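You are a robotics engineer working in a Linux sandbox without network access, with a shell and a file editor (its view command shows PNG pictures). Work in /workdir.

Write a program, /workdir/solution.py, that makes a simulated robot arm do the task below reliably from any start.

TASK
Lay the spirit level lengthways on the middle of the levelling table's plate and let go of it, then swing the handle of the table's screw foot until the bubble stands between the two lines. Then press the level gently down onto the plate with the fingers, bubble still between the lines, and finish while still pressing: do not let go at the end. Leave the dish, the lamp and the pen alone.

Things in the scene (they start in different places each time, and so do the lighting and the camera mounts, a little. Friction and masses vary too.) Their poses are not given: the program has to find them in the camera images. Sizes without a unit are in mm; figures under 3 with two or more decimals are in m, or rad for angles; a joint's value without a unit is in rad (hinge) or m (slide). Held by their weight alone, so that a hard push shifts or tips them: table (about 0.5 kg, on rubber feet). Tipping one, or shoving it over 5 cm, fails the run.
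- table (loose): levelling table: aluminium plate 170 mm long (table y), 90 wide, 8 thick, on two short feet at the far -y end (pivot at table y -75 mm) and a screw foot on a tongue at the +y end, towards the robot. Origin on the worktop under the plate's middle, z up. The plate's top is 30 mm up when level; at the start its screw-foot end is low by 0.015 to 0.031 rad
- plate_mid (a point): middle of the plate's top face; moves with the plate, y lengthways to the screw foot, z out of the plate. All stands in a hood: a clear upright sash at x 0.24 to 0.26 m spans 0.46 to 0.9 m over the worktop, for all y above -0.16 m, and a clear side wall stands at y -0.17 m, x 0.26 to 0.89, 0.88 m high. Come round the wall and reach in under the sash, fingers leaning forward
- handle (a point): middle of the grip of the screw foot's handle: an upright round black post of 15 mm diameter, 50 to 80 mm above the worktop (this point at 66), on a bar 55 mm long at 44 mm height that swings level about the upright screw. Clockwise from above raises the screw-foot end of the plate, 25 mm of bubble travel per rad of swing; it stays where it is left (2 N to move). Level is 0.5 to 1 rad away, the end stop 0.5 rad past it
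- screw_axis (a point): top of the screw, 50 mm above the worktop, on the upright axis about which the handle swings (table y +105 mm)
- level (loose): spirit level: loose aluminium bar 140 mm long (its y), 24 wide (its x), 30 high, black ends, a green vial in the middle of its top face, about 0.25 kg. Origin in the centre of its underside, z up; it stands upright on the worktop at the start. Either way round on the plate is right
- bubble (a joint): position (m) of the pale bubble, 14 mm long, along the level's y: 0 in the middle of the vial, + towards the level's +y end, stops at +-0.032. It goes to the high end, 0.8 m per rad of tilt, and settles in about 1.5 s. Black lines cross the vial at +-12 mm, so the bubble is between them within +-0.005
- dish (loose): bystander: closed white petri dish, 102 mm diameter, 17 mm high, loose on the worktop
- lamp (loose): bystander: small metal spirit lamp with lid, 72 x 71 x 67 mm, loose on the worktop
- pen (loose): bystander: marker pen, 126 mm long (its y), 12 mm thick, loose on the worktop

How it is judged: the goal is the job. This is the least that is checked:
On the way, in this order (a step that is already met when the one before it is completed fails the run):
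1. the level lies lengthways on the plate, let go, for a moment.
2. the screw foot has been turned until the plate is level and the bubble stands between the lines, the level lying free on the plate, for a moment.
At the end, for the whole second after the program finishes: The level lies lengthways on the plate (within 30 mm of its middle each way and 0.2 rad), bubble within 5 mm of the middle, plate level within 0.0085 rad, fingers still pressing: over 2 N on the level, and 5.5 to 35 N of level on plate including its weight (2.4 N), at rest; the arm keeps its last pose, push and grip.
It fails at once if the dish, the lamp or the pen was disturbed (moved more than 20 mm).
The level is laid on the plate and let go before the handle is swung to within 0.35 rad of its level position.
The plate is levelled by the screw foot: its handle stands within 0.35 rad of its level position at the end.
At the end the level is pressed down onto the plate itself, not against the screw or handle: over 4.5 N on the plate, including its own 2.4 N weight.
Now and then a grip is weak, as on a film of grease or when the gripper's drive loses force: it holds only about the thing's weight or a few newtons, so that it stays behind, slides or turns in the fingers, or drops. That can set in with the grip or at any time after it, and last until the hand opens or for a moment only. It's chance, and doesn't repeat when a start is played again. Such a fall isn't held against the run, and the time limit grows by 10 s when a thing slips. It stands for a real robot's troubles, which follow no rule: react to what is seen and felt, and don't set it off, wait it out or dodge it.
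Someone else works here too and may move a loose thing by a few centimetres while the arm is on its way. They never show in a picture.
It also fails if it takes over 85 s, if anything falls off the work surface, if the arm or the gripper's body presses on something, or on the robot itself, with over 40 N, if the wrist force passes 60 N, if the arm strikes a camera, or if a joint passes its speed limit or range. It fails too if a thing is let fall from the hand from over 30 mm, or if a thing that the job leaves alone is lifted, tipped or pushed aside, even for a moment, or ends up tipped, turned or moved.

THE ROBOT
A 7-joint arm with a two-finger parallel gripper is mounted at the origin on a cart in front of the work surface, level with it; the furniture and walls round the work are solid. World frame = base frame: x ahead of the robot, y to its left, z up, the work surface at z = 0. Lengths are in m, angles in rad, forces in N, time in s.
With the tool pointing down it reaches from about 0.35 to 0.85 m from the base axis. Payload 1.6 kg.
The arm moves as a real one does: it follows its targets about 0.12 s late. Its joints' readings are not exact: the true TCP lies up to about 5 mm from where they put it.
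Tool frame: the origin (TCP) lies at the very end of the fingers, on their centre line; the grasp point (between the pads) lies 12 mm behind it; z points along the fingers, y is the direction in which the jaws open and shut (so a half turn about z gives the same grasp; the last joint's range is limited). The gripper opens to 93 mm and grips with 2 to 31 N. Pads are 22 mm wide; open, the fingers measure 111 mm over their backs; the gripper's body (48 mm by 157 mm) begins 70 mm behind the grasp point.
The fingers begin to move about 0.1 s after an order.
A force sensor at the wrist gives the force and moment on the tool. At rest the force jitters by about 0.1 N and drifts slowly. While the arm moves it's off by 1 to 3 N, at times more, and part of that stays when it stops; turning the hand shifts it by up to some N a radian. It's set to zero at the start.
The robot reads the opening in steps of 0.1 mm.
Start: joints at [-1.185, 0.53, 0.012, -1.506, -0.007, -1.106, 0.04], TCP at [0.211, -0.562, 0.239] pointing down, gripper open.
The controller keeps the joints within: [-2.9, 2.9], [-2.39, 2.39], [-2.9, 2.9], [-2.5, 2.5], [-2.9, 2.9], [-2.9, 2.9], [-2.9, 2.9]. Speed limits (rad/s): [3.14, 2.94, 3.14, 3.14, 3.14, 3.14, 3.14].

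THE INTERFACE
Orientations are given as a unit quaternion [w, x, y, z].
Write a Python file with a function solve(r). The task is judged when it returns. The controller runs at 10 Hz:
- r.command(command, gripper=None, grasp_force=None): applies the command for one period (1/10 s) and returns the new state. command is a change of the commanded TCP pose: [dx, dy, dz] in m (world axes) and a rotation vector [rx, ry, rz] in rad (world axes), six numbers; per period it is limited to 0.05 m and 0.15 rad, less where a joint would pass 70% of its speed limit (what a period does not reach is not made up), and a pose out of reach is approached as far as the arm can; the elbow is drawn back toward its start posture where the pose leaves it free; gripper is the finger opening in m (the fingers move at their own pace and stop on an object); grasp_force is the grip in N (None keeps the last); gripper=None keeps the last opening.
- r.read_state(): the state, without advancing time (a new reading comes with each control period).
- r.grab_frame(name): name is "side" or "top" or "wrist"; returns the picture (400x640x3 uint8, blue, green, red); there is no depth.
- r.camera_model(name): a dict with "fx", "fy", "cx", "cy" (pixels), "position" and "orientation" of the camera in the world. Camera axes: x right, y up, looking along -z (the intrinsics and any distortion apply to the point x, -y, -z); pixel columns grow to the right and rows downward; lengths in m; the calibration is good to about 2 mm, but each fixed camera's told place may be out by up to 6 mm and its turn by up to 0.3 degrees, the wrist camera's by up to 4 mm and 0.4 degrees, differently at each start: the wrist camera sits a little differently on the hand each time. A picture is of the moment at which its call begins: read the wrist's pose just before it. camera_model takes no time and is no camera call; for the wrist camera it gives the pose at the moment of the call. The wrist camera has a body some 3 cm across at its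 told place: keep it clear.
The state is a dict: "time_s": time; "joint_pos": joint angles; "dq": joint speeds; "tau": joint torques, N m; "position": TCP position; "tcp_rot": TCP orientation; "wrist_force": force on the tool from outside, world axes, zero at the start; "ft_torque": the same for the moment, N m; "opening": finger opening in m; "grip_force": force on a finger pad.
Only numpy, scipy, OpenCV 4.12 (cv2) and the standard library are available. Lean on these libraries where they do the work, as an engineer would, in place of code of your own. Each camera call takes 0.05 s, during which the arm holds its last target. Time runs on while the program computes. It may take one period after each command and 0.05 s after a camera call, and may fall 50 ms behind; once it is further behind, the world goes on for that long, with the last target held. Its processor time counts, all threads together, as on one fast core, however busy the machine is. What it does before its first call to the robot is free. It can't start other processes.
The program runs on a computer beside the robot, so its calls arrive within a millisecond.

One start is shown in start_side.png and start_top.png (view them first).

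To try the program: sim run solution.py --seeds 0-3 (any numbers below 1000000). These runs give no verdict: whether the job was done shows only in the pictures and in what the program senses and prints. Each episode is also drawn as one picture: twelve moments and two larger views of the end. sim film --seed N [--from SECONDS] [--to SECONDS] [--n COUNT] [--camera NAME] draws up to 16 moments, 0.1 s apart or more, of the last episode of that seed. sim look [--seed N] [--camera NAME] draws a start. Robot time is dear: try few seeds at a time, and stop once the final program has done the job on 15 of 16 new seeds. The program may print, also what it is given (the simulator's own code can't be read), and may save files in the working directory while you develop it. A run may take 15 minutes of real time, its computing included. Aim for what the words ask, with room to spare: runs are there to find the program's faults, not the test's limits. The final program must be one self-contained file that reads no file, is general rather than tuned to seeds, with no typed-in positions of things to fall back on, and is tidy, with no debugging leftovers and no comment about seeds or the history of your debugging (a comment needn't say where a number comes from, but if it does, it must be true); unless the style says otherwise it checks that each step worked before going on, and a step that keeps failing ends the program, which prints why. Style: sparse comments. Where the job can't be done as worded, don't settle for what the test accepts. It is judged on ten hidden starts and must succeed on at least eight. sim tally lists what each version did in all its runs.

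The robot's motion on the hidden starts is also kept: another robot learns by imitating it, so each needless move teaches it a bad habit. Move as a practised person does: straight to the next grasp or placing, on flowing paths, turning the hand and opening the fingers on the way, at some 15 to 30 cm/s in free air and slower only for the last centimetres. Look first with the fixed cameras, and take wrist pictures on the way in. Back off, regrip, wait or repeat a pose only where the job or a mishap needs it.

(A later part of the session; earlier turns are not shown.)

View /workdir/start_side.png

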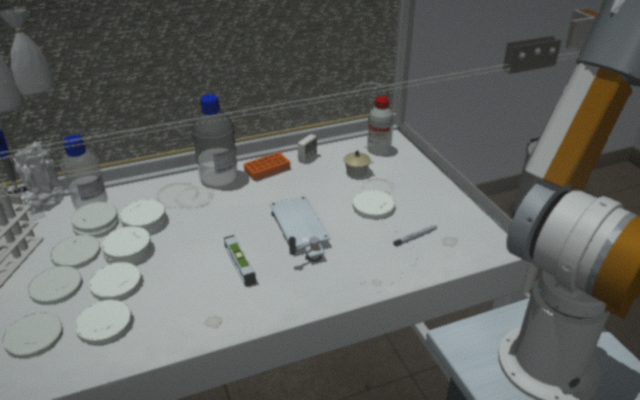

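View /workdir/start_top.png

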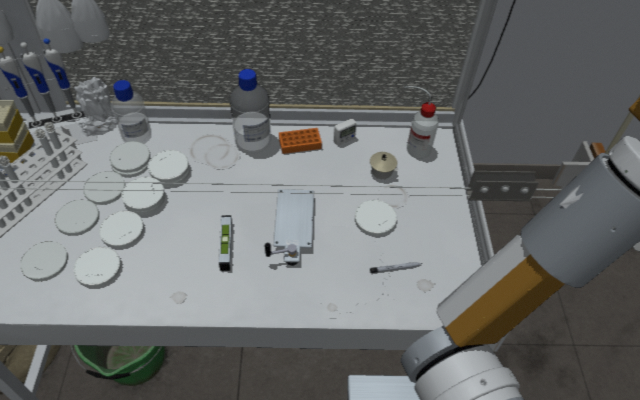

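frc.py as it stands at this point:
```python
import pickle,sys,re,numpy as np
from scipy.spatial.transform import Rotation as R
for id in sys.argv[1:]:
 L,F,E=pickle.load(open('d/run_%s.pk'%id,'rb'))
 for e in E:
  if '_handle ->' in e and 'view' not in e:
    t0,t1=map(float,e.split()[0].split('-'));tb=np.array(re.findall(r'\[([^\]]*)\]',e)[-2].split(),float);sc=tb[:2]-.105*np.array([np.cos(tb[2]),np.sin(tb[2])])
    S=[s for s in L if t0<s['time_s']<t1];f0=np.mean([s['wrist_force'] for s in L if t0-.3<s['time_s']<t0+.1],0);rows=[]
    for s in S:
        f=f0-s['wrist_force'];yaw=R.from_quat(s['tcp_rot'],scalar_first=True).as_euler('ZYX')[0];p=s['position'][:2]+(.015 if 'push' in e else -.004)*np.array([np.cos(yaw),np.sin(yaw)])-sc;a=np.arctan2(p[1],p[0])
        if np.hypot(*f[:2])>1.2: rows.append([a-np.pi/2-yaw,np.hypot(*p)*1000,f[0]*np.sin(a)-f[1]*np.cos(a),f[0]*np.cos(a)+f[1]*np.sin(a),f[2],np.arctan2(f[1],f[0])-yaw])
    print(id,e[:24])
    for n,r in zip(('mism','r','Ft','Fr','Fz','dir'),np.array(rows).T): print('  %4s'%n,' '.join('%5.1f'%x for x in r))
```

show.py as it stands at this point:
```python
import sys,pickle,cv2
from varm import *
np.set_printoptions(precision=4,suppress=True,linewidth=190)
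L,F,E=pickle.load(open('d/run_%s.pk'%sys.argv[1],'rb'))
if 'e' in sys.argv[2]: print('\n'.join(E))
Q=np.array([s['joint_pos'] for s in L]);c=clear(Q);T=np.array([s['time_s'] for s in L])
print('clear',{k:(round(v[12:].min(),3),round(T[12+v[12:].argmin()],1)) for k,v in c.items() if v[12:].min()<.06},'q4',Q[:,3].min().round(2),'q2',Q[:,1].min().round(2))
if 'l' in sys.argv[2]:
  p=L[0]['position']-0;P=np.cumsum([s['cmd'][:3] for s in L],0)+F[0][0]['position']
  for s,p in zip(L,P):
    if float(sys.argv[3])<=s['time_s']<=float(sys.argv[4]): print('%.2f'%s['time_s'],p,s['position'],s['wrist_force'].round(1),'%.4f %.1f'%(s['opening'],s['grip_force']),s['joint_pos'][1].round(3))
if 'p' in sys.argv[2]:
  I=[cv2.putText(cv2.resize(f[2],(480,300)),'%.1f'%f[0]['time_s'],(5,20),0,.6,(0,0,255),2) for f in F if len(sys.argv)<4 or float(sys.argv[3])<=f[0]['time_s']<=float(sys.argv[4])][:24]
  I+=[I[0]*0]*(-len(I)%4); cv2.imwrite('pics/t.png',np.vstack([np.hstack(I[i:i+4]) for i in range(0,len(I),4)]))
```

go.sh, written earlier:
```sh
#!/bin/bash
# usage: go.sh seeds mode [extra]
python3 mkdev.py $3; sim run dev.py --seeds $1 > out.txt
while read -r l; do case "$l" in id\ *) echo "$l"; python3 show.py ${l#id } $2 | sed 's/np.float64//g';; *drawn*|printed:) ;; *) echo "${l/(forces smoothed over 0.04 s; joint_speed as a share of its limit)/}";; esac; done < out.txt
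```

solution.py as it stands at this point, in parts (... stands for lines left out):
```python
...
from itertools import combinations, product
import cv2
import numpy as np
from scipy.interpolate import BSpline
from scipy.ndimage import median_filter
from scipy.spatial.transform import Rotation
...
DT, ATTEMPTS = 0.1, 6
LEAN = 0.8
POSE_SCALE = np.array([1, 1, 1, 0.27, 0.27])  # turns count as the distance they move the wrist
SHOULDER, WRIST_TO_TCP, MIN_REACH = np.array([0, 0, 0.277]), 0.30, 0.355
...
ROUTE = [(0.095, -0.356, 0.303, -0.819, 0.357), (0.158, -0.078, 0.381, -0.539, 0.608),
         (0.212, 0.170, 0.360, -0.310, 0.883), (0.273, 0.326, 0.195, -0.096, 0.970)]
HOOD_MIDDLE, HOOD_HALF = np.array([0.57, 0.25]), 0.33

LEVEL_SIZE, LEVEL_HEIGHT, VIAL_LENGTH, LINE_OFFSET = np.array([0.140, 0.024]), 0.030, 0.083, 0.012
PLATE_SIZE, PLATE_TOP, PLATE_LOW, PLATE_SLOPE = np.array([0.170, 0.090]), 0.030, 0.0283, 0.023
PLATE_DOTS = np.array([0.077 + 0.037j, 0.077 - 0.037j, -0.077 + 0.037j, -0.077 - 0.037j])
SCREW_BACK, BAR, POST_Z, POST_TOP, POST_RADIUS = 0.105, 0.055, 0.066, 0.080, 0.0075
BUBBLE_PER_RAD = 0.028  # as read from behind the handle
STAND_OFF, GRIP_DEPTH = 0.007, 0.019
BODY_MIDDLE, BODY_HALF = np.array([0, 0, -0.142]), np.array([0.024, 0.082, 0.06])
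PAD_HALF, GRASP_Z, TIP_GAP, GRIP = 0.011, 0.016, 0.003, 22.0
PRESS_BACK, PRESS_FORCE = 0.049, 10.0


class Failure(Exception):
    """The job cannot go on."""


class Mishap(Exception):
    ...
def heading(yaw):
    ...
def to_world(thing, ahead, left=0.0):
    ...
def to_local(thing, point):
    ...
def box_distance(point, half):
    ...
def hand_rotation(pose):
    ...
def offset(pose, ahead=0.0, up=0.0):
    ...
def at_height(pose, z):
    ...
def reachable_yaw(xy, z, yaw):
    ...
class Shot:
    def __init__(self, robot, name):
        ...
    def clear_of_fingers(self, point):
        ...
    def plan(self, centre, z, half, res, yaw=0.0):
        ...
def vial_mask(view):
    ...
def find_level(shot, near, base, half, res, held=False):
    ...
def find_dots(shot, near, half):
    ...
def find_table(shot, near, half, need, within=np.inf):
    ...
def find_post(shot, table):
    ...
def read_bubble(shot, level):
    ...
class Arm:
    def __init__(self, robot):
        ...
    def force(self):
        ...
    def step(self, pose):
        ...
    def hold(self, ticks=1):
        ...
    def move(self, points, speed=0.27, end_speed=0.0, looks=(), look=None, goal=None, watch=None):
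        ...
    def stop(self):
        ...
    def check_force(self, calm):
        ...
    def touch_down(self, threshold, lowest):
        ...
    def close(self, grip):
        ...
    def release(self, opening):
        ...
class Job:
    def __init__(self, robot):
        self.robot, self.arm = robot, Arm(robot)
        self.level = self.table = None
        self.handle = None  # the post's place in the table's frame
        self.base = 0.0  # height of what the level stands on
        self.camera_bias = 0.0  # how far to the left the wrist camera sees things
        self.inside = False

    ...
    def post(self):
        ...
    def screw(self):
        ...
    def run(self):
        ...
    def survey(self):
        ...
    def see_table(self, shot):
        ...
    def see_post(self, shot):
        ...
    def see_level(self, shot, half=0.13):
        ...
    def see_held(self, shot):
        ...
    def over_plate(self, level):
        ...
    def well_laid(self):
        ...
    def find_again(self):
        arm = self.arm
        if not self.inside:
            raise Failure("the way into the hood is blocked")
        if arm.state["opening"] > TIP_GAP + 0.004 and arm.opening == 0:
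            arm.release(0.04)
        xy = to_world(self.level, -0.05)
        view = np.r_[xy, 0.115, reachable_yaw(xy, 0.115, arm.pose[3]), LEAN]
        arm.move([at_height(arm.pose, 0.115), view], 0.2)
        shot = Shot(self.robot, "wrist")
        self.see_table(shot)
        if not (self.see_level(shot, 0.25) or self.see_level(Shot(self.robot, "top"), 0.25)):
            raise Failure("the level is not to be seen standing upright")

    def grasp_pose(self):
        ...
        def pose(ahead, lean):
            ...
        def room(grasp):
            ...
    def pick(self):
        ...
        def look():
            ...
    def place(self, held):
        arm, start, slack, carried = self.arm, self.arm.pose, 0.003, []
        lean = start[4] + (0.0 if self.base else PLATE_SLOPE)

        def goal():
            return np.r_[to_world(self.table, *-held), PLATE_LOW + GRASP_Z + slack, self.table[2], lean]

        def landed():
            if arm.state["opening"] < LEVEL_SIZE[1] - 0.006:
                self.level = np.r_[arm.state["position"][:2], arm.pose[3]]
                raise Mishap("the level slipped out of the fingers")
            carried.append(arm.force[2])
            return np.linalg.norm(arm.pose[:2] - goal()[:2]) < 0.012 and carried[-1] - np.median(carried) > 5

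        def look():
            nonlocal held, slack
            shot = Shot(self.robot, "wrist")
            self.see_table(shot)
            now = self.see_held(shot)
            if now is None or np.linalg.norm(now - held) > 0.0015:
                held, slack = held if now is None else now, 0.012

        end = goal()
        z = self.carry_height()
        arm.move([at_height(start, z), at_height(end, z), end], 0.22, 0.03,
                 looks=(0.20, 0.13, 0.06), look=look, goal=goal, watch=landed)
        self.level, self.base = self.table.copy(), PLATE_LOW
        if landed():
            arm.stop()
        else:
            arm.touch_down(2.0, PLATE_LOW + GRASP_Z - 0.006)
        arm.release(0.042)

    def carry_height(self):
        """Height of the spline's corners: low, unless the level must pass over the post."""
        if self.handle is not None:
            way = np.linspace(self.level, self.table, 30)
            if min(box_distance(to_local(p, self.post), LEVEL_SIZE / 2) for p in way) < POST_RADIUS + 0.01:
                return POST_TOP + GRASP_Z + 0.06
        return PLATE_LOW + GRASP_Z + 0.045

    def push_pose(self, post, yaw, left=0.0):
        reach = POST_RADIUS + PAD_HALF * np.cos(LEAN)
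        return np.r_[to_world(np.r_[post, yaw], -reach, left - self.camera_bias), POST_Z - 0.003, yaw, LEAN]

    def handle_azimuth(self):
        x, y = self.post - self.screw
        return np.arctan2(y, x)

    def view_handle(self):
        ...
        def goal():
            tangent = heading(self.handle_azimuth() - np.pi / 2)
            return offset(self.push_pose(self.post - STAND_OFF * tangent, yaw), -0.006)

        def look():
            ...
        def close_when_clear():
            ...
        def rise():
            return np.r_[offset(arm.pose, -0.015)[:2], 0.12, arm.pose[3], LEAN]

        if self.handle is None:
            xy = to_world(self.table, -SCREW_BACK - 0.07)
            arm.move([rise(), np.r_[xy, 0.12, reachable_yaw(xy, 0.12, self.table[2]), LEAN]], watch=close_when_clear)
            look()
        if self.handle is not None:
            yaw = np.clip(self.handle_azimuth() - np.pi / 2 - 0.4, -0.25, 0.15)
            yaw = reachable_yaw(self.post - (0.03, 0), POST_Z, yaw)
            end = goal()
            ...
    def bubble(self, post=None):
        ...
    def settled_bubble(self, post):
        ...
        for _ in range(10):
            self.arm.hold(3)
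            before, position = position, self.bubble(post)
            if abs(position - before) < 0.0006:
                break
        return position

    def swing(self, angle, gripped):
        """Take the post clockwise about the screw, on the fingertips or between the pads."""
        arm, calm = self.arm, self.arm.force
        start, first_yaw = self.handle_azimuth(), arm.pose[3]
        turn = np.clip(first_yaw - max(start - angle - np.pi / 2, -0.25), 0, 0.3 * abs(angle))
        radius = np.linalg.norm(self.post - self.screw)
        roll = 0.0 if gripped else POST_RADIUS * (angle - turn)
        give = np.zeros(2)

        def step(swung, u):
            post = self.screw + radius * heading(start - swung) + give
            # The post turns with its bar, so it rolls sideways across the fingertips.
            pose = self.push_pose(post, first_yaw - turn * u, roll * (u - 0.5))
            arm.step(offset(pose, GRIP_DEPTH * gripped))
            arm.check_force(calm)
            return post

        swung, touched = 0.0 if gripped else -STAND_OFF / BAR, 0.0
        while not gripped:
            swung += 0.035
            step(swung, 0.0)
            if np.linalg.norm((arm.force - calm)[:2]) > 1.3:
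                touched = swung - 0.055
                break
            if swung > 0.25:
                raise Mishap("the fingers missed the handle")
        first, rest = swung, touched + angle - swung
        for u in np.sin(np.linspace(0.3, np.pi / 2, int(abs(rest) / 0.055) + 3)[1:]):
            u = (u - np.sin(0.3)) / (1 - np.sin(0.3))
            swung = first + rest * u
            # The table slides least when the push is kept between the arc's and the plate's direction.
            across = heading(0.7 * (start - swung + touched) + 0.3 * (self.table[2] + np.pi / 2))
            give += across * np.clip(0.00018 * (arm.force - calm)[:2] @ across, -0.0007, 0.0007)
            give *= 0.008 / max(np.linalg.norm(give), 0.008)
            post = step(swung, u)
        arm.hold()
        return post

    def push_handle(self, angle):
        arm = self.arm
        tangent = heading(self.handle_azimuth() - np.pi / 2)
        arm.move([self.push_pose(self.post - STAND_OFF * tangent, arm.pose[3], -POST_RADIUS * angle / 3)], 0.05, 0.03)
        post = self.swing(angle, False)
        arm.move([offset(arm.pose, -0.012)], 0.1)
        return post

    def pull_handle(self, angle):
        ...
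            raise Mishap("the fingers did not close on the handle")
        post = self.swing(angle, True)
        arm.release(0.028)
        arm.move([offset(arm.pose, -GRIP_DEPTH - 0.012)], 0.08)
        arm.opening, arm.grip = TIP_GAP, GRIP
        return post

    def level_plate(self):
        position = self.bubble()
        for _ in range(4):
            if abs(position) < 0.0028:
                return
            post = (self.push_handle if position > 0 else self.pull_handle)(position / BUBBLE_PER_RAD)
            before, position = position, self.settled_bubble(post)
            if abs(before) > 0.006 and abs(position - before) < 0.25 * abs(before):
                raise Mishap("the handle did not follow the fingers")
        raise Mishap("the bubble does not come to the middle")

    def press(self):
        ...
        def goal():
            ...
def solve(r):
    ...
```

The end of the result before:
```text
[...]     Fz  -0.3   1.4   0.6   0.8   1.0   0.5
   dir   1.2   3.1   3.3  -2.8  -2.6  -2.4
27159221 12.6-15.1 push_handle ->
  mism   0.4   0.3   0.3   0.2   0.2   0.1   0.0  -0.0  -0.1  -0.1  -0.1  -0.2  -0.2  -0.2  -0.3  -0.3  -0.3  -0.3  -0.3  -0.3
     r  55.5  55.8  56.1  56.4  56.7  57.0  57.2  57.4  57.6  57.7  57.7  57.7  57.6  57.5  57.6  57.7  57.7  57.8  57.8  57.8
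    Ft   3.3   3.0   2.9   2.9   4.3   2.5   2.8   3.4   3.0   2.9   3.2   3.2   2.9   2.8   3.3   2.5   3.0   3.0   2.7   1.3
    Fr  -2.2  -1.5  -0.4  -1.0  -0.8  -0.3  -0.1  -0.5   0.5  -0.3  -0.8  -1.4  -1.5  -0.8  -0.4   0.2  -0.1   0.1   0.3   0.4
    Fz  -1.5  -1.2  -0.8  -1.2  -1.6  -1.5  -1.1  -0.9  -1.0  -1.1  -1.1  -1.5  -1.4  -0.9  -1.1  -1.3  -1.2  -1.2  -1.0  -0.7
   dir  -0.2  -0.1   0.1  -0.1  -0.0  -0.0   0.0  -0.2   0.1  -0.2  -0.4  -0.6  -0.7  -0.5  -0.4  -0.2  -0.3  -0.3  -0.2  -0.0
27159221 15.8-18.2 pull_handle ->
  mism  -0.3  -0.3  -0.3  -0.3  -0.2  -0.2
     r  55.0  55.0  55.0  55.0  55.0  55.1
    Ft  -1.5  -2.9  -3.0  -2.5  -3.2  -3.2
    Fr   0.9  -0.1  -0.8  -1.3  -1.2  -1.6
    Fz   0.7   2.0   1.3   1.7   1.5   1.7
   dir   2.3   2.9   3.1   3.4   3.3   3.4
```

```bash
cd /workdir; python3 - <<'E'
s=open('solution.py').read()
a=s.index("    def swing(self");b=s.index("    def level_plate(self")
s=s[:a]+'''    def swing(self, angle, ahead, calm):
        """Take the post clockwise about the screw; returns where it was left."""
        arm, start, first_yaw = self.arm, self.handle_azimuth(), self.arm.pose[3]
        turn = np.clip(first_yaw - max(start - angle - np.pi / 2, -0.25), 0, 0.3 * abs(angle))
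        radius, give = np.linalg.norm(self.post - self.screw), np.zeros(2)
        for u in (1 - np.cos(np.linspace(0.3, np.pi, int(abs(angle) / 0.05) + 4)[1:])) / 2:
            azimuth, yaw = start - angle * u, first_yaw - turn * u
            # Giving way to forces across the push keeps the table from sliding.
            across = heading(yaw + np.pi / 2 + np.clip(azimuth - np.pi / 2 - yaw, -0.35, 0.35))
            give += across * np.clip(0.00015 * (arm.force - calm)[:2] @ across, -0.0006, 0.0006)
            give *= 0.006 / max(np.linalg.norm(give), 0.006)
            post = self.screw + radius * heading(azimuth) + give
            arm.step(offset(self.push_pose(post, yaw), ahead, POST_RISE * angle * u))
            arm.check_force(calm)
        arm.hold()
        return post

    def push_handle(self, angle):
        """Seat the post in the gap between the fingertips and push it round."""
        arm, calm = self.arm, self.arm.force
        forward, expected = heading(arm.pose[3]), self.push_pose(self.post, arm.pose[3])
        arm.move([offset(expected, -0.004)], 0.05, 0.035)
        while (calm - arm.force)[:2] @ forward < 1.2:
            if (arm.pose - expected)[:2] @ forward > 0.010:
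                raise Mishap("the fingers missed the handle")
            arm.step(offset(arm.pose, 0.0012))
        post = self.swing(angle, (arm.state["position"] - expected[:3])[:2] @ forward, calm)
        arm.move([offset(arm.pose, -0.014)], 0.1)
        return post

    def pull_handle(self, angle):
        arm, calm = self.arm, self.arm.force
        arm.release(0.032)
        arm.move([offset(self.push_pose(self.post, arm.pose[3]), GRIP_DEPTH)], 0.08)
        if arm.close(4.0) < POST_RADIUS:
            raise Mishap("the fingers did not close on the handle")
        post = self.swing(angle, GRIP_DEPTH, calm)
        arm.release(0.028)
        arm.move([offset(arm.pose, -GRIP_DEPTH - 0.014)], 0.08)
        arm.opening, arm.grip = TIP_GAP, GRIP
        return post

'''+s[b:]
s=s.replace('''    def push_pose(self, post, yaw, left=0.0):
        reach = POST_RADIUS + PAD_HALF * np.cos(LEAN)
        return np.r_[to_world(np.r_[post, yaw], -reach, left - self.camera_bias), POST_Z - 0.003''','''    def push_pose(self, post, yaw):
        reach = np.sqrt(POST_RADIUS ** 2 - TIP_GAP ** 2 / 4) + PAD_HALF * np.cos(LEAN)
        return np.r_[to_world(np.r_[post, yaw], -reach, -self.camera_bias), POST_Z - 0.005''')
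s=s.replace("            tangent = heading(self.handle_azimuth() - np.pi / 2)\n            return offset(self.push_pose(self.post - STAND_OFF * tangent, yaw), -0.006)","            return offset(self.push_pose(self.post, yaw), -0.014)")
s=s.replace("STAND_OFF, GRIP_DEPTH = 0.007, 0.019","POST_RISE = 0.005  # per rad of swing").replace("PAD_HALF, GRASP_Z, TIP_GAP, GRIP = 0.011, 0.016, 0.003, 22.0","PAD_HALF, GRASP_Z, GRIP = 0.011, 0.016, 22.0\nTIP_GAP, GRIP_DEPTH = 0.011, 0.017")
s=s.replace("        end = goal()\n        arm.move([offset(arm.pose, -0.008, 0.05)","        arm.opening, end = 0.004, goal()\n        arm.move([offset(arm.pose, -0.004, 0.05)")
s=s.replace('''if arm.state["opening"] > TIP_GAP + 0.004 and arm.opening == 0:''','''if arm.opening == 0:''')
open('solution.py','w').write(s)
E
./go.sh 6,8,9 e | grep -v -e see_held -e ' close ' -e survey -e touch_down -e pick -e place;  python3 frc.py 28939303 29830143 29957172
```

```text
seed 6: stopped at 32.97 s: the arm or the gripper's body pressed on something with over 40 N (arm forearm on sash_c1) (32.97 s)
peaks : {'wrist_N': 5.12, 'joint_speed': 0.26}
id 28939303
9.4-11.6 view_handle ->  [ 0.5109  0.2518 -0.1651] [ 0.5092  0.2552 -0.159 ] [-0.147   0.0405]
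11.6-11.9 bubble -> 0.0275 [ 0.5109  0.2516 -0.1651] [ 0.509  0.255 -0.159] [-0.1469  0.0407]
11.9-15.8 push_handle -> [0.4249 0.3283] [ 0.5109  0.2516 -0.1651] [ 0.509  0.255 -0.159] [-0.1469  0.0407]
16.2-17.6 find_again ->  [ 0.5483  0.2393 -0.3218] [ 0.5475  0.243  -0.3166] [-0.1455  0.0416]
17.6-19.3 view_handle ->  [ 0.55    0.2368 -0.3303] [ 0.5488  0.2402 -0.321 ] [-0.145   0.0427]
19.3-19.4 bubble -> 0.0259 [ 0.55    0.2367 -0.3303] [ 0.5485  0.2402 -0.3182] [-0.1445  0.0434]
19.4-23.1 push_handle -> [0.477  0.3264] [ 0.55    0.2367 -0.3303] [ 0.5485  0.2402 -0.3182] [-0.1445  0.0434]
23.1-23.1 bubble -> 0.0216 [ 0.5835  0.2176 -0.4802] [ 0.5822  0.2218 -0.4703] [-0.1413  0.0456]
23.4-23.4 bubble -> 0.0226 [ 0.5836  0.2176 -0.4809] [ 0.583   0.2215 -0.4686] [-0.1418  0.0458]
23.8-23.8 bubble -> 0.0235 [ 0.5837  0.2177 -0.4809] [ 0.5827  0.2215 -0.4714] [-0.1417  0.0455]
24.1-24.1 bubble -> 0.0238 [ 0.5837  0.2177 -0.4809] [ 0.5844  0.221  -0.4829] [-0.1438  0.0436]
24.1-25.6 find_again ->  [ 0.58    0.2189 -0.475 ] [ 0.5844  0.221  -0.4829] [-0.1438  0.0436]
25.6-27.4 view_handle ->  [ 0.5839  0.2173 -0.4773] [ 0.5832  0.2213 -0.4703] [-0.1418  0.0455]
27.4-27.4 bubble -> 0.0237 [ 0.5838  0.217  -0.4795] [ 0.5829  0.221  -0.4686] [-0.1417  0.0459]
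27.4-30.9 push_handle -> [0.5255 0.3196] [ 0.5838  0.217  -0.4795] [ 0.5829  0.221  -0.4686] [-0.1417  0.0459]
30.9-30.9 bubble -> 0.0208 [ 0.6117  0.1959 -0.632 ] [ 0.6112  0.2    -0.6221] [-0.1394  0.0473]
31.2-31.3 bubble -> 0.0216 [ 0.6119  0.1959 -0.6322] [ 0.6114  0.2003 -0.6208] [-0.139   0.0473]
31.6-31.6 bubble -> 0.0223 [ 0.6119  0.1958 -0.6304] [ 0.6117  0.2003 -0.6221] [-0.1394  0.0469]
31.9-32.0 bubble -> 0.0225 [ 0.612   0.1959 -0.6322] [ 0.6119  0.2    -0.6249] [-0.1399  0.0466]
clear {'fore': ((-0.006), (32.9)), 'wrist': ((0.057), (1.6)), 's_hand': ((0.056), (3.0)), 'body': ((0.046), (1.4)), 's_body': ((0.046), (3.4)), 'cam': ((0.045), (4.0)), 's_fing': ((0.047), (3.0))} q4 -2.45 q2 -2.01
attempt 1: the bubble cannot be seen
attempt 2: the handle did not follow the fingers
attempt 3: the handle did not follow the fingers
seed 8: stopped at 47.87 s: the arm or the gripper's body pressed on something with over 40 N (arm forearm on sash_c1) (47.87 s)
peaks : {'wrist_N': 4.6, 'joint_speed': 0.26}; upsets: ['level was moved 16 mm at 4.8 s']
id 29830143
9.2-11.4 view_handle ->  [ 0.4915  0.2882 -0.0619] [ 0.4906  0.2894 -0.0302] [-0.1432  0.0429]
11.4-11.4 bubble -> 0.0251 [ 0.4918  0.2882 -0.0639] [ 0.4909  0.2894 -0.0312] [-0.1433  0.0429]
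11.4-15.1 push_handle -> [0.397 0.351] [ 0.4918  0.2882 -0.0639] [ 0.4909  0.2894 -0.0312] [-0.1433  0.0429]
15.1-15.1 bubble -> 0.0217 [ 0.5349  0.2801 -0.1822] [ 0.5289  0.2824 -0.1783] [-0.1419  0.0442]
15.4-15.4 bubble -> 0.023 [ 0.5296  0.2812 -0.2088] [ 0.5289  0.2826 -0.1761] [-0.1418  0.0439]
15.8-15.8 bubble -> 0.0238 [ 0.5298  0.2811 -0.2067] [ 0.5291  0.2826 -0.18  ] [-0.1422  0.0433]
16.1-16.1 bubble -> 0.0239 [ 0.5298  0.2812 -0.2075] [ 0.5286  0.2826 -0.1783] [-0.1417  0.0436]
16.1-17.6 find_again ->  [ 0.5277  0.2817 -0.203 ] [ 0.5286  0.2826 -0.1783] [-0.1417  0.0436]
17.6-19.4 view_handle ->  [ 0.5277  0.2793 -0.2071] [ 0.5269  0.2806 -0.1742] [-0.1408  0.0443]
19.4-19.5 bubble -> 0.0237 [ 0.5278  0.2794 -0.2081] [ 0.5269  0.2806 -0.1747] [-0.1407  0.0446]
19.5-22.9 push_handle -> [0.4426 0.3536] [ 0.5278  0.2794 -0.2081] [ 0.5269  0.2806 -0.1747] [-0.1407  0.0446]
22.9-22.9 bubble -> 0.0184 [ 0.5591  0.2672 -0.3186] [ 0.5581  0.2689 -0.2853] [-0.1347  0.0488]
23.2-23.3 bubble -> 0.0205 [ 0.5592  0.2672 -0.3218] [ 0.5584  0.2684 -0.2881] [-0.1361  0.0483]
23.6-23.6 bubble -> 0.0211 [ 0.5593  0.2671 -0.3218] [ 0.5586  0.2686 -0.2853] [-0.1362  0.0484]
23.9-24.0 bubble -> 0.0213 [ 0.5593  0.2672 -0.3218] [ 0.5584  0.2689 -0.2867] [-0.1357  0.0481]
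24.0-25.4 find_again ->  [ 0.5572  0.2681 -0.3218] [ 0.5584  0.2689 -0.2867] [-0.1357  0.0481]
25.4-27.2 view_handle ->  [ 0.5593  0.2672 -0.3193] [ 0.5586  0.2686 -0.2876] [-0.1362  0.0479]
27.2-27.2 bubble -> 0.0212 [ 0.5596  0.267  -0.3186] [ 0.5589  0.2686 -0.2874] [-0.1364  0.048 ]
27.2-30.6 push_handle -> [0.4839 0.3505] [ 0.5596  0.267  -0.3186] [ 0.5589  0.2686 -0.2874] [-0.1364  0.048 ]
30.6-30.6 bubble -> 0.018 [ 0.5895  0.2522 -0.4266] [ 0.5891  0.2539 -0.397 ] [-0.1344  0.0485]
30.9-30.9 bubble -> 0.0201 [ 0.5896  0.2522 -0.4266] [ 0.5891  0.2539 -0.395 ] [-0.1352  0.0483]
31.2-31.3 bubble -> 0.0208 [ 0.5897  0.2522 -0.4266] [ 0.5891  0.2539 -0.395 ] [-0.1352  0.0484]
31.6-31.6 bubble -> 0.0211 [ 0.5897  0.2523 -0.4254] [ 0.5894  0.2541 -0.397 ] [-0.1354  0.0478]
31.6-33.1 find_again ->  [ 0.5884  0.2538 -0.4207] [ 0.5894  0.2541 -0.397 ] [-0.1354  0.0478]
33.1-34.9 view_handle ->  [ 0.5894  0.2534 -0.4242] [ 0.5889  0.2551 -0.3922] [-0.1346  0.0482]
34.9-34.9 bubble -> 0.0209 [ 0.5896  0.2533 -0.4248] [ 0.5889  0.2549 -0.3922] [-0.1345  0.0486]
34.9-38.1 push_handle -> [0.5236 0.3426] [ 0.5896  0.2533 -0.4248] [ 0.5889  0.2549 -0.3922] [-0.1345  0.0486]
38.1-38.1 bubble -> 0.0149 [ 0.6136  0.2365 -0.5173] [ 0.6131  0.2386 -0.4857] [-0.1277  0.0502]
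38.5-38.5 bubble -> 0.0167 [ 0.6137  0.2366 -0.5152] [ 0.6131  0.2384 -0.4858] [-0.1292  0.0504]
38.8-38.9 bubble -> 0.0176 [ 0.6136  0.2367 -0.5173] [ 0.6131  0.2384 -0.4841] [-0.1292  0.0507]
39.1-39.2 bubble -> 0.0179 [ 0.6135  0.2367 -0.5155] [ 0.6131  0.2384 -0.4841] [-0.1292  0.0507]
39.2-40.6 find_again ->  [ 0.613   0.2379 -0.5124] [ 0.6131  0.2384 -0.4841] [-0.1292  0.0507]
40.6-42.4 view_handle ->  [ 0.613   0.2374 -0.5148] [ 0.6125  0.2393 -0.4824] [-0.1287  0.0503]
42.4-42.5 bubble -> 0.0176 [ 0.6132  0.2371 -0.5145] [ 0.6125  0.2388 -0.4841] [-0.1288  0.0506]
42.5-45.5 push_handle -> [0.5547 0.3324] [ 0.6132  0.2371 -0.5145] [ 0.6125  0.2388 -0.4841] [-0.1288  0.0506]
45.5-45.6 bubble -> 0.0123 [ 0.6322  0.2208 -0.5844] [ 0.6315  0.2226 -0.5554] [-0.1232  0.0528]
45.9-46.0 bubble -> 0.0139 [ 0.6322  0.2207 -0.588 ] [ 0.6318  0.2226 -0.5563] [-0.1238  0.0524]
46.2-46.3 bubble -> 0.0149 [ 0.6322  0.2207 -0.588 ] [ 0.6315  0.2226 -0.5542] [-0.1234  0.0528]
46.6-46.6 bubble -> 0.0152 [ 0.6323  0.2207 -0.588 ] [ 0.6318  0.2226 -0.5563] [-0.1238  0.0524]
clear {'fore': ((-0.014), (47.8)), 'wrist': ((0.056), (18.3)), 's_hand': ((0.056), (3.0)), 'body': ((0.046), (1.4)), 's_body': ((0.046), (3.4)), 'cam': ((0.046), (4.0)), 's_fing': ((0.047), (3.0))} q4 -2.47 q2 -2.02
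attempt 1: the handle did not follow the fingers
attempt 2: the handle did not follow the fingers
attempt 3: the handle did not follow the fingers
attempt 4: the handle did not follow the fingers
attempt 5: the handle did not follow the fingers
seed 9: ran (34.25 s)
peaks : {'wrist_N': 8.6, 'joint_speed': 0.31}; upsets: ['level was moved 22 mm at 4.9 s']
id 29957172
9.4-11.6 view_handle ->  [ 0.5404  0.2481 -0.054 ] [ 0.5373  0.2513 -0.0322] [-0.1416  0.0454]
11.6-11.7 bubble -> 0.0235 [ 0.5404  0.248  -0.0526] [ 0.5397  0.2506 -0.0238] [-0.1435  0.0474]
11.7-15.1 push_handle -> [0.4455 0.3164] [ 0.5404  0.248  -0.0526] [ 0.5397  0.2506 -0.0238] [-0.1435  0.0474]
15.5-16.9 find_again ->  [ 0.5722  0.243  -0.1822] [ 0.5699  0.2461 -0.1643] [-0.1383  0.0482]
16.9-18.6 view_handle ->  [ 0.5746  0.2413 -0.187 ] [ 0.5719  0.2449 -0.1691] [-0.1372  0.0481]
18.6-18.6 bubble -> 0.0219 [ 0.5748  0.2413 -0.1892] [ 0.5724  0.2446 -0.1698] [-0.1377  0.0484]
18.6-21.9 push_handle -> [0.4891 0.3184] [ 0.5748  0.2413 -0.1892] [ 0.5724  0.2446 -0.1698] [-0.1377  0.0484]
21.9-22.0 bubble -> 0.0138 [ 0.6015  0.2302 -0.2838] [ 0.5992  0.2341 -0.2678] [-0.1285  0.0521]
22.3-22.4 bubble -> 0.0156 [ 0.6018  0.2301 -0.2826] [ 0.5994  0.2339 -0.2676] [-0.1289  0.0525]
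22.6-22.7 bubble -> 0.0168 [ 0.6018  0.2301 -0.2851] [ 0.5994  0.2339 -0.2654] [-0.1288  0.0528]
23.0-23.1 bubble -> 0.0171 [ 0.6018  0.2301 -0.2853] [ 0.5994  0.2339 -0.2654] [-0.1288  0.0528]
23.1-24.5 find_again ->  [ 0.5979  0.2319 -0.2783] [ 0.5994  0.2339 -0.2654] [-0.1288  0.0528]
24.5-26.2 view_handle ->  [ 0.6023  0.2305 -0.2826] [ 0.6     0.2344 -0.266 ] [-0.1291  0.0523]
26.2-26.3 bubble -> 0.0171 [ 0.6024  0.2303 -0.2838] [ 0.6     0.2339 -0.266 ] [-0.1291  0.0528]
26.3-29.3 push_handle -> [0.5235 0.313 ] [ 0.6024  0.2303 -0.2838] [ 0.6     0.2339 -0.266 ] [-0.1291  0.0528]
29.3-29.4 bubble -> 0.0006 [ 0.604   0.2297 -0.2942] [ 0.601   0.2339 -0.2766] [-0.0963  0.0546]
29.6-29.7 bubble -> -0.0002 [ 0.6042  0.2297 -0.2954] [ 0.601   0.2339 -0.2766] [-0.0961  0.0546]
30.0-30.1 bubble -> 0.0 [ 0.6042  0.2298 -0.2951] [ 0.601   0.2339 -0.2766] [-0.0961  0.0546]
32.9-33.0 bubble -> 0.0005 [ 0.6038  0.2327 -0.2861] [ 0.601   0.2339 -0.2766] [-0.0961  0.0546]
30.1-33.0 press ->  [ 0.6038  0.2327 -0.2861] [ 0.601   0.2339 -0.2766] [-0.0961  0.0546]
clear {'drum': ((0.051), (32.3)), 'fore': ((-0.011), (31.4)), 'wrist': ((0.049), (17.5)), 's_hand': ((0.056), (3.0)), 'body': ((0.046), (1.4)), 's_body': ((0.046), (3.4)), 'cam': ((0.044), (4.0)), 's_fing': ((0.047), (3.0))} q4 -2.44 q2 -2.0
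attempt 1: the bubble cannot be seen
attempt 2: the handle did not follow the fingers
pressing with 7.9 N, bubble +0.5 mm from the middle
3 run
28939303 11.9-15.8 push_handle ->
  mism   0.6   0.6   0.6   0.6   0.5   0.5   0.4   0.4   0.4   0.3   0.3   0.2   0.1   0.1   0.1   0.0  -0.0  -0.1  -0.1  -0.1  -0.2  -0.2  -0.2  -0.2
     r  54.8  54.8  55.2  55.8  56.1  56.3  56.4  56.7  57.0  57.3  57.6  58.0  58.5  58.9  59.2  59.5  59.9  60.2  60.4  60.6  60.8  60.9  61.0  61.1
    Ft   2.2   2.0   2.2   2.3   2.4   2.3   1.9   1.2   1.4   2.2   1.7   1.7   1.7   1.9   2.6   1.8   1.5   2.2   2.3   2.1   2.0   1.8   1.8   1.8
    Fr  -2.0  -2.6  -0.3  -0.2  -0.8  -1.3  -0.7  -0.7  -0.4  -0.8  -0.7  -0.9  -0.3  -0.4  -1.5  -0.4  -0.2  -0.2  -0.3   0.1   0.2  -0.8  -0.4  -0.1
    Fz  -0.2  -0.2   2.6   2.2   2.7   2.9   3.4   2.7   3.1   3.6   3.8   3.0   3.9   3.6   4.4   4.0   4.0   4.1   4.1   4.2   4.0   4.0   3.9   3.8
   dir  -0.1  -0.3   0.4   0.5   0.2  -0.0   0.1  -0.1   0.1  -0.0  -0.1  -0.3  -0.0  -0.1  -0.5  -0.2  -0.1  -0.2  -0.2  -0.1  -0.1  -0.6  -0.4  -0.2
28939303 19.4-23.1 push_handle ->
  mism   0.3   0.2   0.2   0.2   0.2   0.2   0.1   0.1   0.1   0.0  -0.0  -0.1  -0.1  -0.1  -0.2  -0.2  -0.2  -0.3  -0.3  -0.3  -0.3  -0.4  -0.4  -0.4
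     r  57.2  57.2  57.3  57.5  57.9  58.7  59.6  60.2  60.6  60.9  61.4  61.9  62.3  62.6  62.8  63.1  63.3  63.3  63.0  62.8  62.7  62.7  62.7  62.5
    Ft   2.2   2.9   2.6   2.8   2.5   1.6   2.3   2.4   1.7   2.2   2.1   1.7   2.4   2.6   2.1   2.4   2.4   1.8   2.0   2.7   2.3   2.3   2.2   0.4
    Fr  -1.7  -2.0  -2.0  -1.3  -0.5  -0.9   0.1  -1.1  -1.8  -1.7  -1.4  -0.6  -0.9  -0.3  -1.4  -2.1  -0.7   0.2  -0.8  -0.2  -0.4  -0.8  -0.8  -1.4
    Fz  -0.9  -1.2   1.3   0.9   1.4   1.9   2.7   3.1   2.9   2.8   2.4   2.9   3.1   2.3   2.5   3.1   3.5   3.5   4.0   4.0   4.4   4.4   4.6   3.2
   dir  -0.4  -0.4  -0.4  -0.2  -0.0  -0.4   0.2  -0.3  -0.7  -0.6  -0.6  -0.4  -0.5  -0.3  -0.8  -0.9  -0.5  -0.2  -0.7  -0.4  -0.5  -0.7  -0.7  -1.7
28939303 27.4-30.9 push_handle ->
  mism   0.3   0.2   0.2   0.2   0.2   0.1   0.1   0.0  -0.0  -0.1  -0.1  -0.2  -0.2  -0.3  -0.3  -0.4  -0.4  -0.4  -0.4  -0.4  -0.5
     r  57.4  57.4  57.7  58.3  59.0  59.6  60.0  60.5  60.9  61.5  62.0  62.5  63.1  63.6  64.0  64.3  64.6  64.9  65.2  65.4  65.6
    Ft   2.7   2.7   3.1   2.6   3.0   3.4   2.4   2.3   2.9   2.6   2.3   1.3   2.3   2.0   3.1   2.2   2.4   2.8   2.0   2.1   2.1
    Fr  -1.2  -0.8   0.2  -0.6  -1.1  -1.3  -1.0  -1.2  -1.1  -0.8  -0.6  -0.9  -0.3   0.0  -0.7  -0.5  -0.4  -0.3   0.4   0.2  -0.2
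    Fz  -0.4   0.2   1.3   0.8   1.1   2.0   3.4   3.7   3.5   3.8   2.9   3.9   4.1   4.1   3.9   3.6   4.7   4.4   3.8   3.7   3.7
   dir  -0.2  -0.0   0.3  -0.0  -0.2  -0.2  -0.3  -0.5  -0.4  -0.4  -0.4  -0.8  -0.3  -0.3  -0.5  -0.6  -0.6  -0.5  -0.2  -0.4  -0.5
29830143 11.4-15.1 push_handle ->
  mism   0.6   0.6   0.6   0.6   0.5   0.5   0.5   0.4   0.4   0.3   0.3   0.2   0.2   0.1   0.1   0.0  -0.0  -0.0  -0.1  -0.1  -0.1  -0.1
     r  52.0  52.0  52.2  52.8  53.2  53.5  53.7  53.9  54.1  54.4  54.7  55.1  55.5  55.8  56.1  56.4  56.7  57.0  57.2  57.3  57.5  57.5
    Ft   2.7   3.0   2.6   2.5   2.2   2.3   1.7   2.1   2.2   2.2   1.5   2.0   2.4   2.0   2.3   2.9   2.7   2.0   2.3   1.8   2.4   2.2
    Fr  -2.6  -3.1  -0.8  -0.1  -0.8  -0.2  -0.7  -0.8  -0.5  -0.5   0.0  -0.8  -0.8  -0.2  -0.6  -0.5   0.3  -0.4  -0.3   0.0  -0.1  -0.1
    Fz  -0.9  -1.0   1.4   1.6   2.2   2.9   2.5   3.4   3.4   3.0   3.7   3.6   3.5   2.9   4.1   4.2   4.2   4.0   3.6   3.6   3.7   4.0
   dir  -0.1  -0.2   0.3   0.5   0.2   0.4   0.1   0.0   0.2   0.1   0.3  -0.2  -0.2   0.0  -0.2  -0.1   0.1  -0.2  -0.2  -0.1  -0.1  -0.1
29830143 19.5-22.9 push_handle ->
  mism   0.3   0.3   0.3   0.2   0.2   0.2   0.2   0.1   0.1   0.0  -0.0  -0.0  -0.1  -0.1  -0.2  -0.2  -0.2  -0.3  -0.3  -0.3  -0.3  -0.3
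     r  53.4  53.1  53.2  53.5  53.7  54.3  55.2  55.9  56.4  56.8  57.1  57.5  57.7  57.9  58.1  58.2  57.9  57.6  57.4  57.3  57.3  57.1
    Ft   1.4   2.7   2.6   3.0   2.3   3.3   3.2   2.3   2.6   2.5   2.7   3.5   3.2   2.7   3.3   2.4   3.2   2.2   2.3   2.0   2.0   0.4
    Fr  -0.4  -1.5  -1.5  -0.9  -0.8   0.3  -1.0  -0.6  -1.2  -0.7   0.3  -0.2  -0.5  -0.1  -0.2  -0.9   0.1   0.5   0.2  -0.2  -0.5  -1.4
    Fz   0.0  -0.8   0.3   1.5   1.2   1.5   2.1   2.2   2.7   2.8   3.4   3.4   3.3   3.2   3.0   3.6   4.0   3.9   4.3   4.5   4.7   3.0
   dir   0.1  -0.2  -0.3  -0.0  -0.1   0.3  -0.1  -0.1  -0.3  -0.2   0.1  -0.1  -0.2  -0.2  -0.2  -0.6  -0.2  -0.0  -0.2  -0.4  -0.5  -1.6
29830143 27.2-30.6 push_handle ->
  mism   0.3   0.3   0.3   0.3   0.2   0.2   0.2   0.1   0.1   0.0  -0.0  -0.1  -0.1  -0.2  -0.2  -0.3  -0.3  -0.3  -0.3
     r  53.5  53.4  53.8  54.3  54.7  55.0  55.1  55.1  55.3  55.6  55.8  56.1  56.3  56.7  57.2  57.3  57.4  57.4  57.5
    Ft   1.2   2.4   2.6   2.6   2.4   2.9   2.5   1.8   1.3   2.2   2.2   1.3   2.0   1.7   1.6   1.5   1.8   1.5   1.5
    Fr  -0.3  -0.9   0.2  -0.6  -1.0  -0.2  -1.0  -0.8   0.2  -0.5  -0.2  -1.1   0.1  -0.1  -0.3   0.6  -0.0   0.2  -0.2
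    Fz   0.2  -0.4   0.5   1.1   1.0   2.2   2.3   2.7   3.7   3.3   3.9   5.1   4.0   4.7   4.7   4.3   4.3   4.2   4.3
   dir   0.1  -0.0   0.4   0.1  -0.1   0.1  -0.2  -0.3   0.2  -0.2  -0.1  -0.8  -0.1  -0.2  -0.4   0.1  -0.3  -0.2  -0.5
29830143 34.9-38.1 push_handle ->
  mism   0.3   0.3   0.3   0.2   0.2   0.1   0.1   0.0  -0.0  -0.1  -0.2  -0.2  -0.3  -0.3  -0.4  -0.4  -0.4  -0.4  -0.4
     r  53.1  53.1  53.4  53.6  53.8  54.3  54.5  54.7  54.9  55.3  55.6  56.0  56.3  56.6  56.8  57.0  57.2  57.5  57.9
    Ft   1.7   2.6   2.9   2.8   2.8   2.0   2.4   1.7   1.9   1.8   2.3   2.3   1.9   1.4   2.0   2.3   2.1   1.5   1.7
    Fr  -0.5  -0.4  -0.3  -0.7   0.3  -0.1  -0.5  -0.2  -0.4  -0.4  -0.2   0.3   0.2   0.2   0.4  -0.4   0.5   0.8   0.6
    Fz  -0.3  -0.6   0.4   0.8   1.3   2.4   3.6   3.2   3.9   3.7   3.6   3.8   3.8   3.3   4.4   4.4   3.9   3.8   3.9
   dir   0.0   0.1   0.2  -0.0   0.3   0.1  -0.1  -0.1  -0.2  -0.3  -0.3  -0.1  -0.2  -0.2  -0.2  -0.6  -0.2   0.0  -0.1
29830143 42.5-45.5 push_handle ->
  mism   0.1   0.1   0.1   0.0  -0.0  -0.1  -0.1  -0.2  -0.2  -0.3  -0.4  -0.4  -0.4  -0.5  -0.5  -0.5
     r  53.2  53.3  53.5  53.7  54.0  54.5  54.8  55.1  55.5  56.0  56.5  56.8  57.1  57.5  57.8  58.0
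    Ft   2.2   2.8   2.7   3.0   3.5   2.5   2.0   2.3   1.6   2.0   1.2   1.5   1.6   2.1   1.7   1.9
    Fr  -0.9  -0.5  -0.6  -0.4  -0.3  -1.4  -1.5  -0.9  -1.0  -0.1  -0.8  -1.1  -0.8   0.1   0.5   0.1
    Fz   0.4  -0.3   0.5   0.8   1.7   2.6   3.0   3.7   3.7   4.2   4.5   3.8   3.2   4.3   4.2   3.7
   dir  -0.3  -0.1  -0.2  -0.1  -0.1  -0.6  -0.7  -0.5  -0.8  -0.3  -0.9  -1.0  -0.9  -0.4  -0.2  -0.5
29957172 11.7-15.1 push_handle ->
  mism   0.7   0.7   0.7   0.6   0.6   0.5   0.5   0.4   0.4   0.3   0.3   0.2   0.2   0.1   0.1   0.0   0.0  -0.0  -0.0  -0.1  -0.1  -0.1
     r  58.5  58.4  58.7  59.0  59.6  60.1  60.4  60.8  61.0  61.4  61.9  62.4  62.9  63.3  63.8  64.2  64.5  64.7  65.0  65.2  65.3  65.3
    Ft   2.2   2.2   2.4   2.7   2.6   3.3   2.8   3.1   2.3   1.9   1.3   1.5   1.3   1.7   1.6   2.1   2.4   1.7   1.9   1.8   2.0   1.1
    Fr  -2.8  -2.6  -0.9  -1.0  -1.4  -1.5  -0.5  -1.2  -1.5  -1.8  -1.1  -1.1  -1.0  -0.9  -1.1  -1.1  -1.0  -1.0  -0.4  -0.9  -0.5  -0.4
    Fz  -1.2  -0.9   1.1   1.4   1.6   2.0   2.7   2.6   3.4   3.4   4.0   4.3   4.3   3.6   4.0   3.7   4.1   4.4   3.7   3.7   4.0   3.5
   dir  -0.2  -0.2   0.3   0.3   0.1   0.1   0.3   0.1  -0.2  -0.4  -0.4  -0.4  -0.5  -0.4  -0.5  -0.5  -0.4  -0.5  -0.3  -0.5  -0.3  -0.4
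29957172 18.6-21.9 push_handle ->
  mism   0.3   0.3   0.3   0.2   0.2   0.2   0.2   0.1   0.1   0.0   0.0  -0.0  -0.1  -0.1  -0.1  -0.2  -0.2  -0.2  -0.2  -0.2  -0.2
     r  57.7  57.6  57.6  57.8  58.0  58.6  59.8  60.6  61.1  61.5  61.9  62.2  62.4  62.6  62.8  62.5  62.0  61.8  61.7  61.6  61.6
    Ft   2.9   2.8   2.7   3.1   2.2   2.5   3.1   2.9   2.5   3.3   1.8   2.4   2.3   1.9   2.4   2.7   2.3   2.7   2.7   3.0   1.6
    Fr  -1.0  -2.1  -2.1  -0.9  -0.5  -0.1  -0.2  -0.8  -0.9  -0.9  -1.0  -0.3  -1.4  -0.1  -0.2  -0.6  -0.4   0.3  -0.1  -0.7  -1.4
    Fz  -0.7  -1.5   0.9   1.2   2.1   2.0   2.1   2.5   2.2   3.0   3.3   3.5   3.8   4.0   3.6   4.7   4.6   4.0   4.0   4.2   3.4
   dir  -0.1  -0.4  -0.4  -0.0   0.0   0.2   0.1  -0.1  -0.3  -0.2  -0.5  -0.2  -0.6  -0.1  -0.2  -0.4  -0.4  -0.1  -0.3  -0.4  -1.0
29957172 26.3-29.3 push_handle ->
  mism   0.3   0.3   0.3   0.3   0.2   0.2   0.1   0.1   0.0  -0.0  -0.1  -0.2  -0.2  -0.2  -0.3  -0.3  -0.3
     r  57.4  57.5  57.6  57.8  57.9  58.1  58.5  58.8  59.0  59.2  59.1  59.2  59.4  59.5  59.4  59.4  59.4
    Ft   2.8   2.2   2.9   2.6   3.2   3.2   3.6   3.5   3.6   3.2   2.9   3.1   3.2   2.9   3.1   3.1   3.2
    Fr  -1.4  -1.0  -0.9   0.1  -0.0   0.5   0.5   0.7   1.3   0.5   0.5   0.6   0.8   0.7   1.2   0.8   1.2
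    Fz  -1.3  -0.8  -0.1   0.2   1.0   1.6   1.8   1.4   1.8   1.8   1.7   1.8   1.6   2.1   1.8   1.5   1.7
   dir  -0.1  -0.1  -0.0   0.3   0.2   0.3   0.3   0.3   0.3   0.1   0.1   0.0   0.1   0.0   0.1  -0.0   0.1
```

```bash
cd /workdir; python3 - <<'E'
s=open('solution.py').read()
s=s.replace("radius, give = np.linalg.norm(self.post - self.screw), np.zeros(2)","radius, give, lift = np.linalg.norm(self.post - self.screw), np.zeros(2), 0.0")
s=s.replace('''            # Giving way to forces across the push keeps the table from sliding.
''','''            # Giving way across the push and bearing down a little keep the table from sliding.
            force = arm.force - calm
''').replace("0.00015 * (arm.force - calm)[:2] @ across","0.00015 * force[:2] @ across")
s=s.replace("            post = self.screw + radius","            lift = np.clip(lift + 0.00012 * (force[2] - BEAR_DOWN), -0.002, 0.006)\n            post = self.screw + radius").replace("POST_RISE * angle * u","lift")
s=s.replace("POST_RISE = 0.005  # per rad of swing\n","").replace("PRESS_BACK, PRESS_FORCE = 0.049, 10.0","PRESS_BACK, PRESS_FORCE, BEAR_DOWN = 0.049, 10.0, 1.8").replace("POST_Z - 0.005","POST_Z - 0.003")
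s=s.replace('''            post = (self.push_handle''','''            stood = self.table
            post = (self.push_handle''')
s=s.replace('''            if abs(before) > 0.006 and''','''            self.slid += np.linalg.norm(self.table[:2] - stood[:2])
            if self.slid > 0.03 and abs(position) > BUBBLE_OK:
                raise Failure("the table slides instead of the handle turning")
            if abs(before) > 0.006 and''').replace("abs(position) < 0.0028","abs(position) < BUBBLE_OK").replace("BUBBLE_PER_RAD = 0.028  # as read from behind the handle","BUBBLE_PER_RAD, BUBBLE_OK = 0.028, 0.0028  # as read from behind the handle")
s=s.replace("        self.inside = False\n","        self.slid = 0.0  # how far swinging the handle has shifted the table\n        self.inside = False\n")
open('solution.py','w').write(s)
E
./go.sh 6 e | grep -v -e see_held -e ' close ' -e survey -e touch_down -e pick -e place;  python3 frc.py 28939303; python3 show.py 28939303 l 11.7 15.5 | cut -c1-100
```

```text
seed 6: ran (19.75 s)
peaks : {'wrist_N': 8.98, 'joint_speed': 0.37}
id 28939303
9.4-11.6 view_handle ->  [ 0.5109  0.2518 -0.1651] [ 0.5092  0.2552 -0.159 ] [-0.1471  0.0405]
11.6-11.7 bubble -> 0.0276 [ 0.5108  0.2516 -0.1651] [ 0.5092  0.255  -0.1568] [-0.1469  0.041 ]
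11.7-15.4 push_handle -> [0.4252 0.328 ] [ 0.5108  0.2516 -0.1651] [ 0.5092  0.255  -0.1568] [-0.1469  0.041 ]
15.4-15.5 bubble -> -0.0009 [ 0.5136  0.251  -0.1718] [ 0.51    0.2547 -0.1604] [-0.0926  0.0545]
15.8-15.8 bubble -> -0.0014 [ 0.5137  0.251  -0.1726] [ 0.5102  0.2547 -0.1627] [-0.0929  0.0543]
18.4-18.4 bubble -> -0.0009 [ 0.5113  0.2523 -0.1739] [ 0.5102  0.2547 -0.1627] [-0.0929  0.0543]
15.8-18.4 press ->  [ 0.5113  0.2523 -0.1739] [ 0.5102  0.2547 -0.1627] [-0.0929  0.0543]
clear {'wrist': ((0.057), (1.6)), 's_hand': ((0.056), (3.0)), 'body': ((0.046), (1.4)), 's_body': ((0.046), (3.4)), 'cam': ((0.045), (4.0)), 's_fing': ((0.047), (3.0))} q4 -2.44 q2 -2.01
pressing with 8.7 N, bubble -0.9 mm from the middle
1 run
28939303 11.7-15.4 push_handle ->
  mism   0.6   0.6   0.6   0.6   0.5   0.5   0.4   0.4   0.4   0.3   0.3   0.2   0.1   0.1   0.1   0.0  -0.0  -0.1  -0.1  -0.1  -0.2  -0.2  -0.2  -0.2
     r  55.1  55.1  55.4  56.0  56.2  56.4  56.7  57.0  57.3  57.7  58.1  58.5  58.9  59.3  59.6  59.9  60.2  60.5  60.7  60.8  61.0  61.1  61.1  61.1
    Ft   2.9   3.1   2.3   2.1   2.1   3.3   3.4   3.3   3.3   2.9   2.3   2.5   3.4   3.0   3.0   2.8   2.9   3.8   2.9   2.6   3.0   3.0   2.8   2.6
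    Fr  -2.8  -3.0  -0.6  -0.3  -1.4  -0.8  -0.3  -0.2  -0.6  -0.0  -0.1   0.3  -0.1  -0.1  -0.5   0.1   0.0  -0.8   0.1   0.3   0.5   0.5   0.6   0.6
    Fz  -0.9  -0.5   0.9   0.8  -0.6  -0.6  -1.4  -1.1  -1.2  -1.0  -2.0  -1.8  -1.5  -1.3  -2.3  -1.5  -1.8  -1.2  -1.6  -1.7  -1.7  -1.7  -1.6  -1.6
   dir  -0.1  -0.2   0.3   0.4  -0.1   0.2   0.4   0.3   0.2   0.3   0.2   0.3   0.1   0.1  -0.1   0.1  -0.0  -0.3  -0.1  -0.0   0.0  -0.0   0.0   0.0
clear {'wrist': (np.float64(0.057), np.float64(1.6)), 's_hand': (np.float64(0.056), np.float64(3.0))
11.75 [0.3488 0.3207 0.063 ] [0.3444 0.3208 0.0633] [-0.4 -0.1  0.3] 0.0110 0.0 -1.724
11.85 [0.3527 0.3204 0.063 ] [0.3478 0.3205 0.0628] [ 0.2 -0.1  0.2] 0.0110 0.0 -1.724
11.95 [0.3539 0.3203 0.063 ] [0.3518 0.32   0.0629] [-0.4 -0.7 -0.4] 0.0110 0.0 -1.724
12.05 [0.355  0.3202 0.063 ] [0.3539 0.3196 0.0631] [-0.8  0.  -0. ] 0.0110 0.0 -1.724
12.15 [0.3562 0.3201 0.063 ] [0.355  0.3197 0.0631] [-0.5 -0.3 -0.1] 0.0110 0.0 -1.724
12.25 [0.3574 0.32   0.063 ] [0.3561 0.3198 0.0631] [-0.6 -0.6 -0.2] 0.0110 0.0 -1.724
12.35 [0.3586 0.3199 0.063 ] [0.3573 0.3198 0.0632] [-0.4 -0.8  0.4] 0.0110 0.0 -1.724
12.45 [0.3598 0.3198 0.063 ] [0.3585 0.3197 0.0632] [-0.7 -0.1  0.1] 0.0110 0.0 -1.724
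12.55 [0.361  0.3198 0.063 ] [0.3597 0.3196 0.0632] [-0.2 -0.3  0.3] 0.0110 0.0 -1.724
12.65 [0.3622 0.3197 0.063 ] [0.3609 0.3195 0.0631] [-1.2 -0.4  0.2] 0.0110 0.2 -1.724
12.75 [0.3634 0.3196 0.063 ] [0.3618 0.3195 0.0629] [-4.6  0.8  0.9] 0.0110 1.6 -1.724
12.85 [0.3639 0.3216 0.0629] [0.3629 0.3201 0.063 ] [-4.8  0.9  0.5] 0.0110 1.7 -1.724
12.95 [0.3653 0.3229 0.0628] [0.3638 0.3211 0.0632] [-2.9 -0.7 -0.9] 0.0110 1.2 -1.723
13.05 [0.3672 0.3242 0.0625] [0.3652 0.3226 0.0631] [-2.6 -0.8 -0.7] 0.0110 1.3 -1.722
13.15 [0.3694 0.3255 0.0622] [0.367  0.3238 0.063 ] [-3.1  0.3  0.6] 0.0110 1.4 -1.721
13.25 [0.3719 0.327  0.0621] [0.3693 0.3251 0.0628] [-4.  -0.6  0.6] 0.0110 1.5 -1.72
13.35 [0.3748 0.3284 0.062 ] [0.3719 0.3265 0.0626] [-3.9 -1.   1.4] 0.0110 1.5 -1.72
13.45 [0.378  0.3297 0.0619] [0.3747 0.3278 0.0624] [-3.8 -0.9  1.1] 0.0110 1.4 -1.719
13.55 [0.3815 0.3308 0.0619] [0.3778 0.3291 0.0622] [-4.  -0.3  1.2] 0.0110 1.3 -1.718
13.65 [0.385  0.3318 0.0618] [0.3812 0.3304 0.0621] [-3.5 -0.5  1. ] 0.0110 1.3 -1.717
13.75 [0.3887 0.3326 0.0618] [0.3848 0.3314 0.0621] [-2.9 -0.2  2. ] 0.0110 1.3 -1.716
13.85 [0.3924 0.3331 0.0618] [0.3884 0.3323 0.062 ] [-3.  -0.5  1.8] 0.0110 1.3 -1.715
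13.95 [0.3961 0.3333 0.0618] [0.3921 0.3329 0.062 ] [-4.   0.1  1.5] 0.0110 1.3 -1.712
14.05 [0.3996 0.3334 0.0618] [0.3957 0.3332 0.062 ] [-3.5  0.3  1.4] 0.0110 1.3 -1.71
14.15 [0.403  0.3333 0.0618] [0.3993 0.3333 0.062 ] [-3.5  0.8  2.3] 0.0110 1.3 -1.707
14.25 [0.406  0.3331 0.0619] [0.4026 0.3332 0.062 ] [-3.4  0.3  1.5] 0.0110 1.3 -1.703
14.35 [0.4088 0.3326 0.0618] [0.4057 0.3329 0.062 ] [-3.4  0.6  1.8] 0.0110 1.3 -1.699
14.45 [0.4112 0.3322 0.0619] [0.4085 0.3325 0.062 ] [-3.9  1.8  1.2] 0.0110 1.3 -1.695
14.55 [0.4132 0.3319 0.0618] [0.4109 0.3321 0.062 ] [-3.3  0.8  1.6] 0.0110 1.3 -1.69
14.65 [0.4148 0.3315 0.0618] [0.413  0.3316 0.062 ] [-3.1  0.5  1.7] 0.0110 1.3 -1.684
14.75 [0.4159 0.3311 0.0618] [0.4146 0.3312 0.062 ] [-3.6  0.6  1.7] 0.0110 1.3 -1.678
14.85 [0.4166 0.3309 0.0618] [0.4158 0.3308 0.0621] [-3.5  0.7  1.7] 0.0110 1.3 -1.672
14.95 [0.4168 0.3308 0.0618] [0.4165 0.3306 0.0621] [-3.4  0.5  1.6] 0.0110 1.3 -1.666
15.05 [0.4168 0.3308 0.0618] [0.4168 0.3305 0.0621] [-3.2  0.4  1.6] 0.0110 1.3 -1.659
15.15 [0.4111 0.3323 0.0618] [0.4165 0.3305 0.0621] [-0.1  0.2  0.3] 0.0110 0.1 -1.652
15.25 [0.4072 0.3333 0.0618] [0.4129 0.3318 0.0618] [-0.1  0.3 -0.3] 0.0110 0.0 -1.647
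15.35 [0.405  0.3338 0.0618] [0.4084 0.3329 0.0618] [-0.6 -0.2  0.3] 0.0110 0.0 -1.643
15.45 [0.4035 0.3342 0.0618] [0.4056 0.3337 0.0619] [-0.8  0.  -0.5] 0.0110 0.0 -1.638
```

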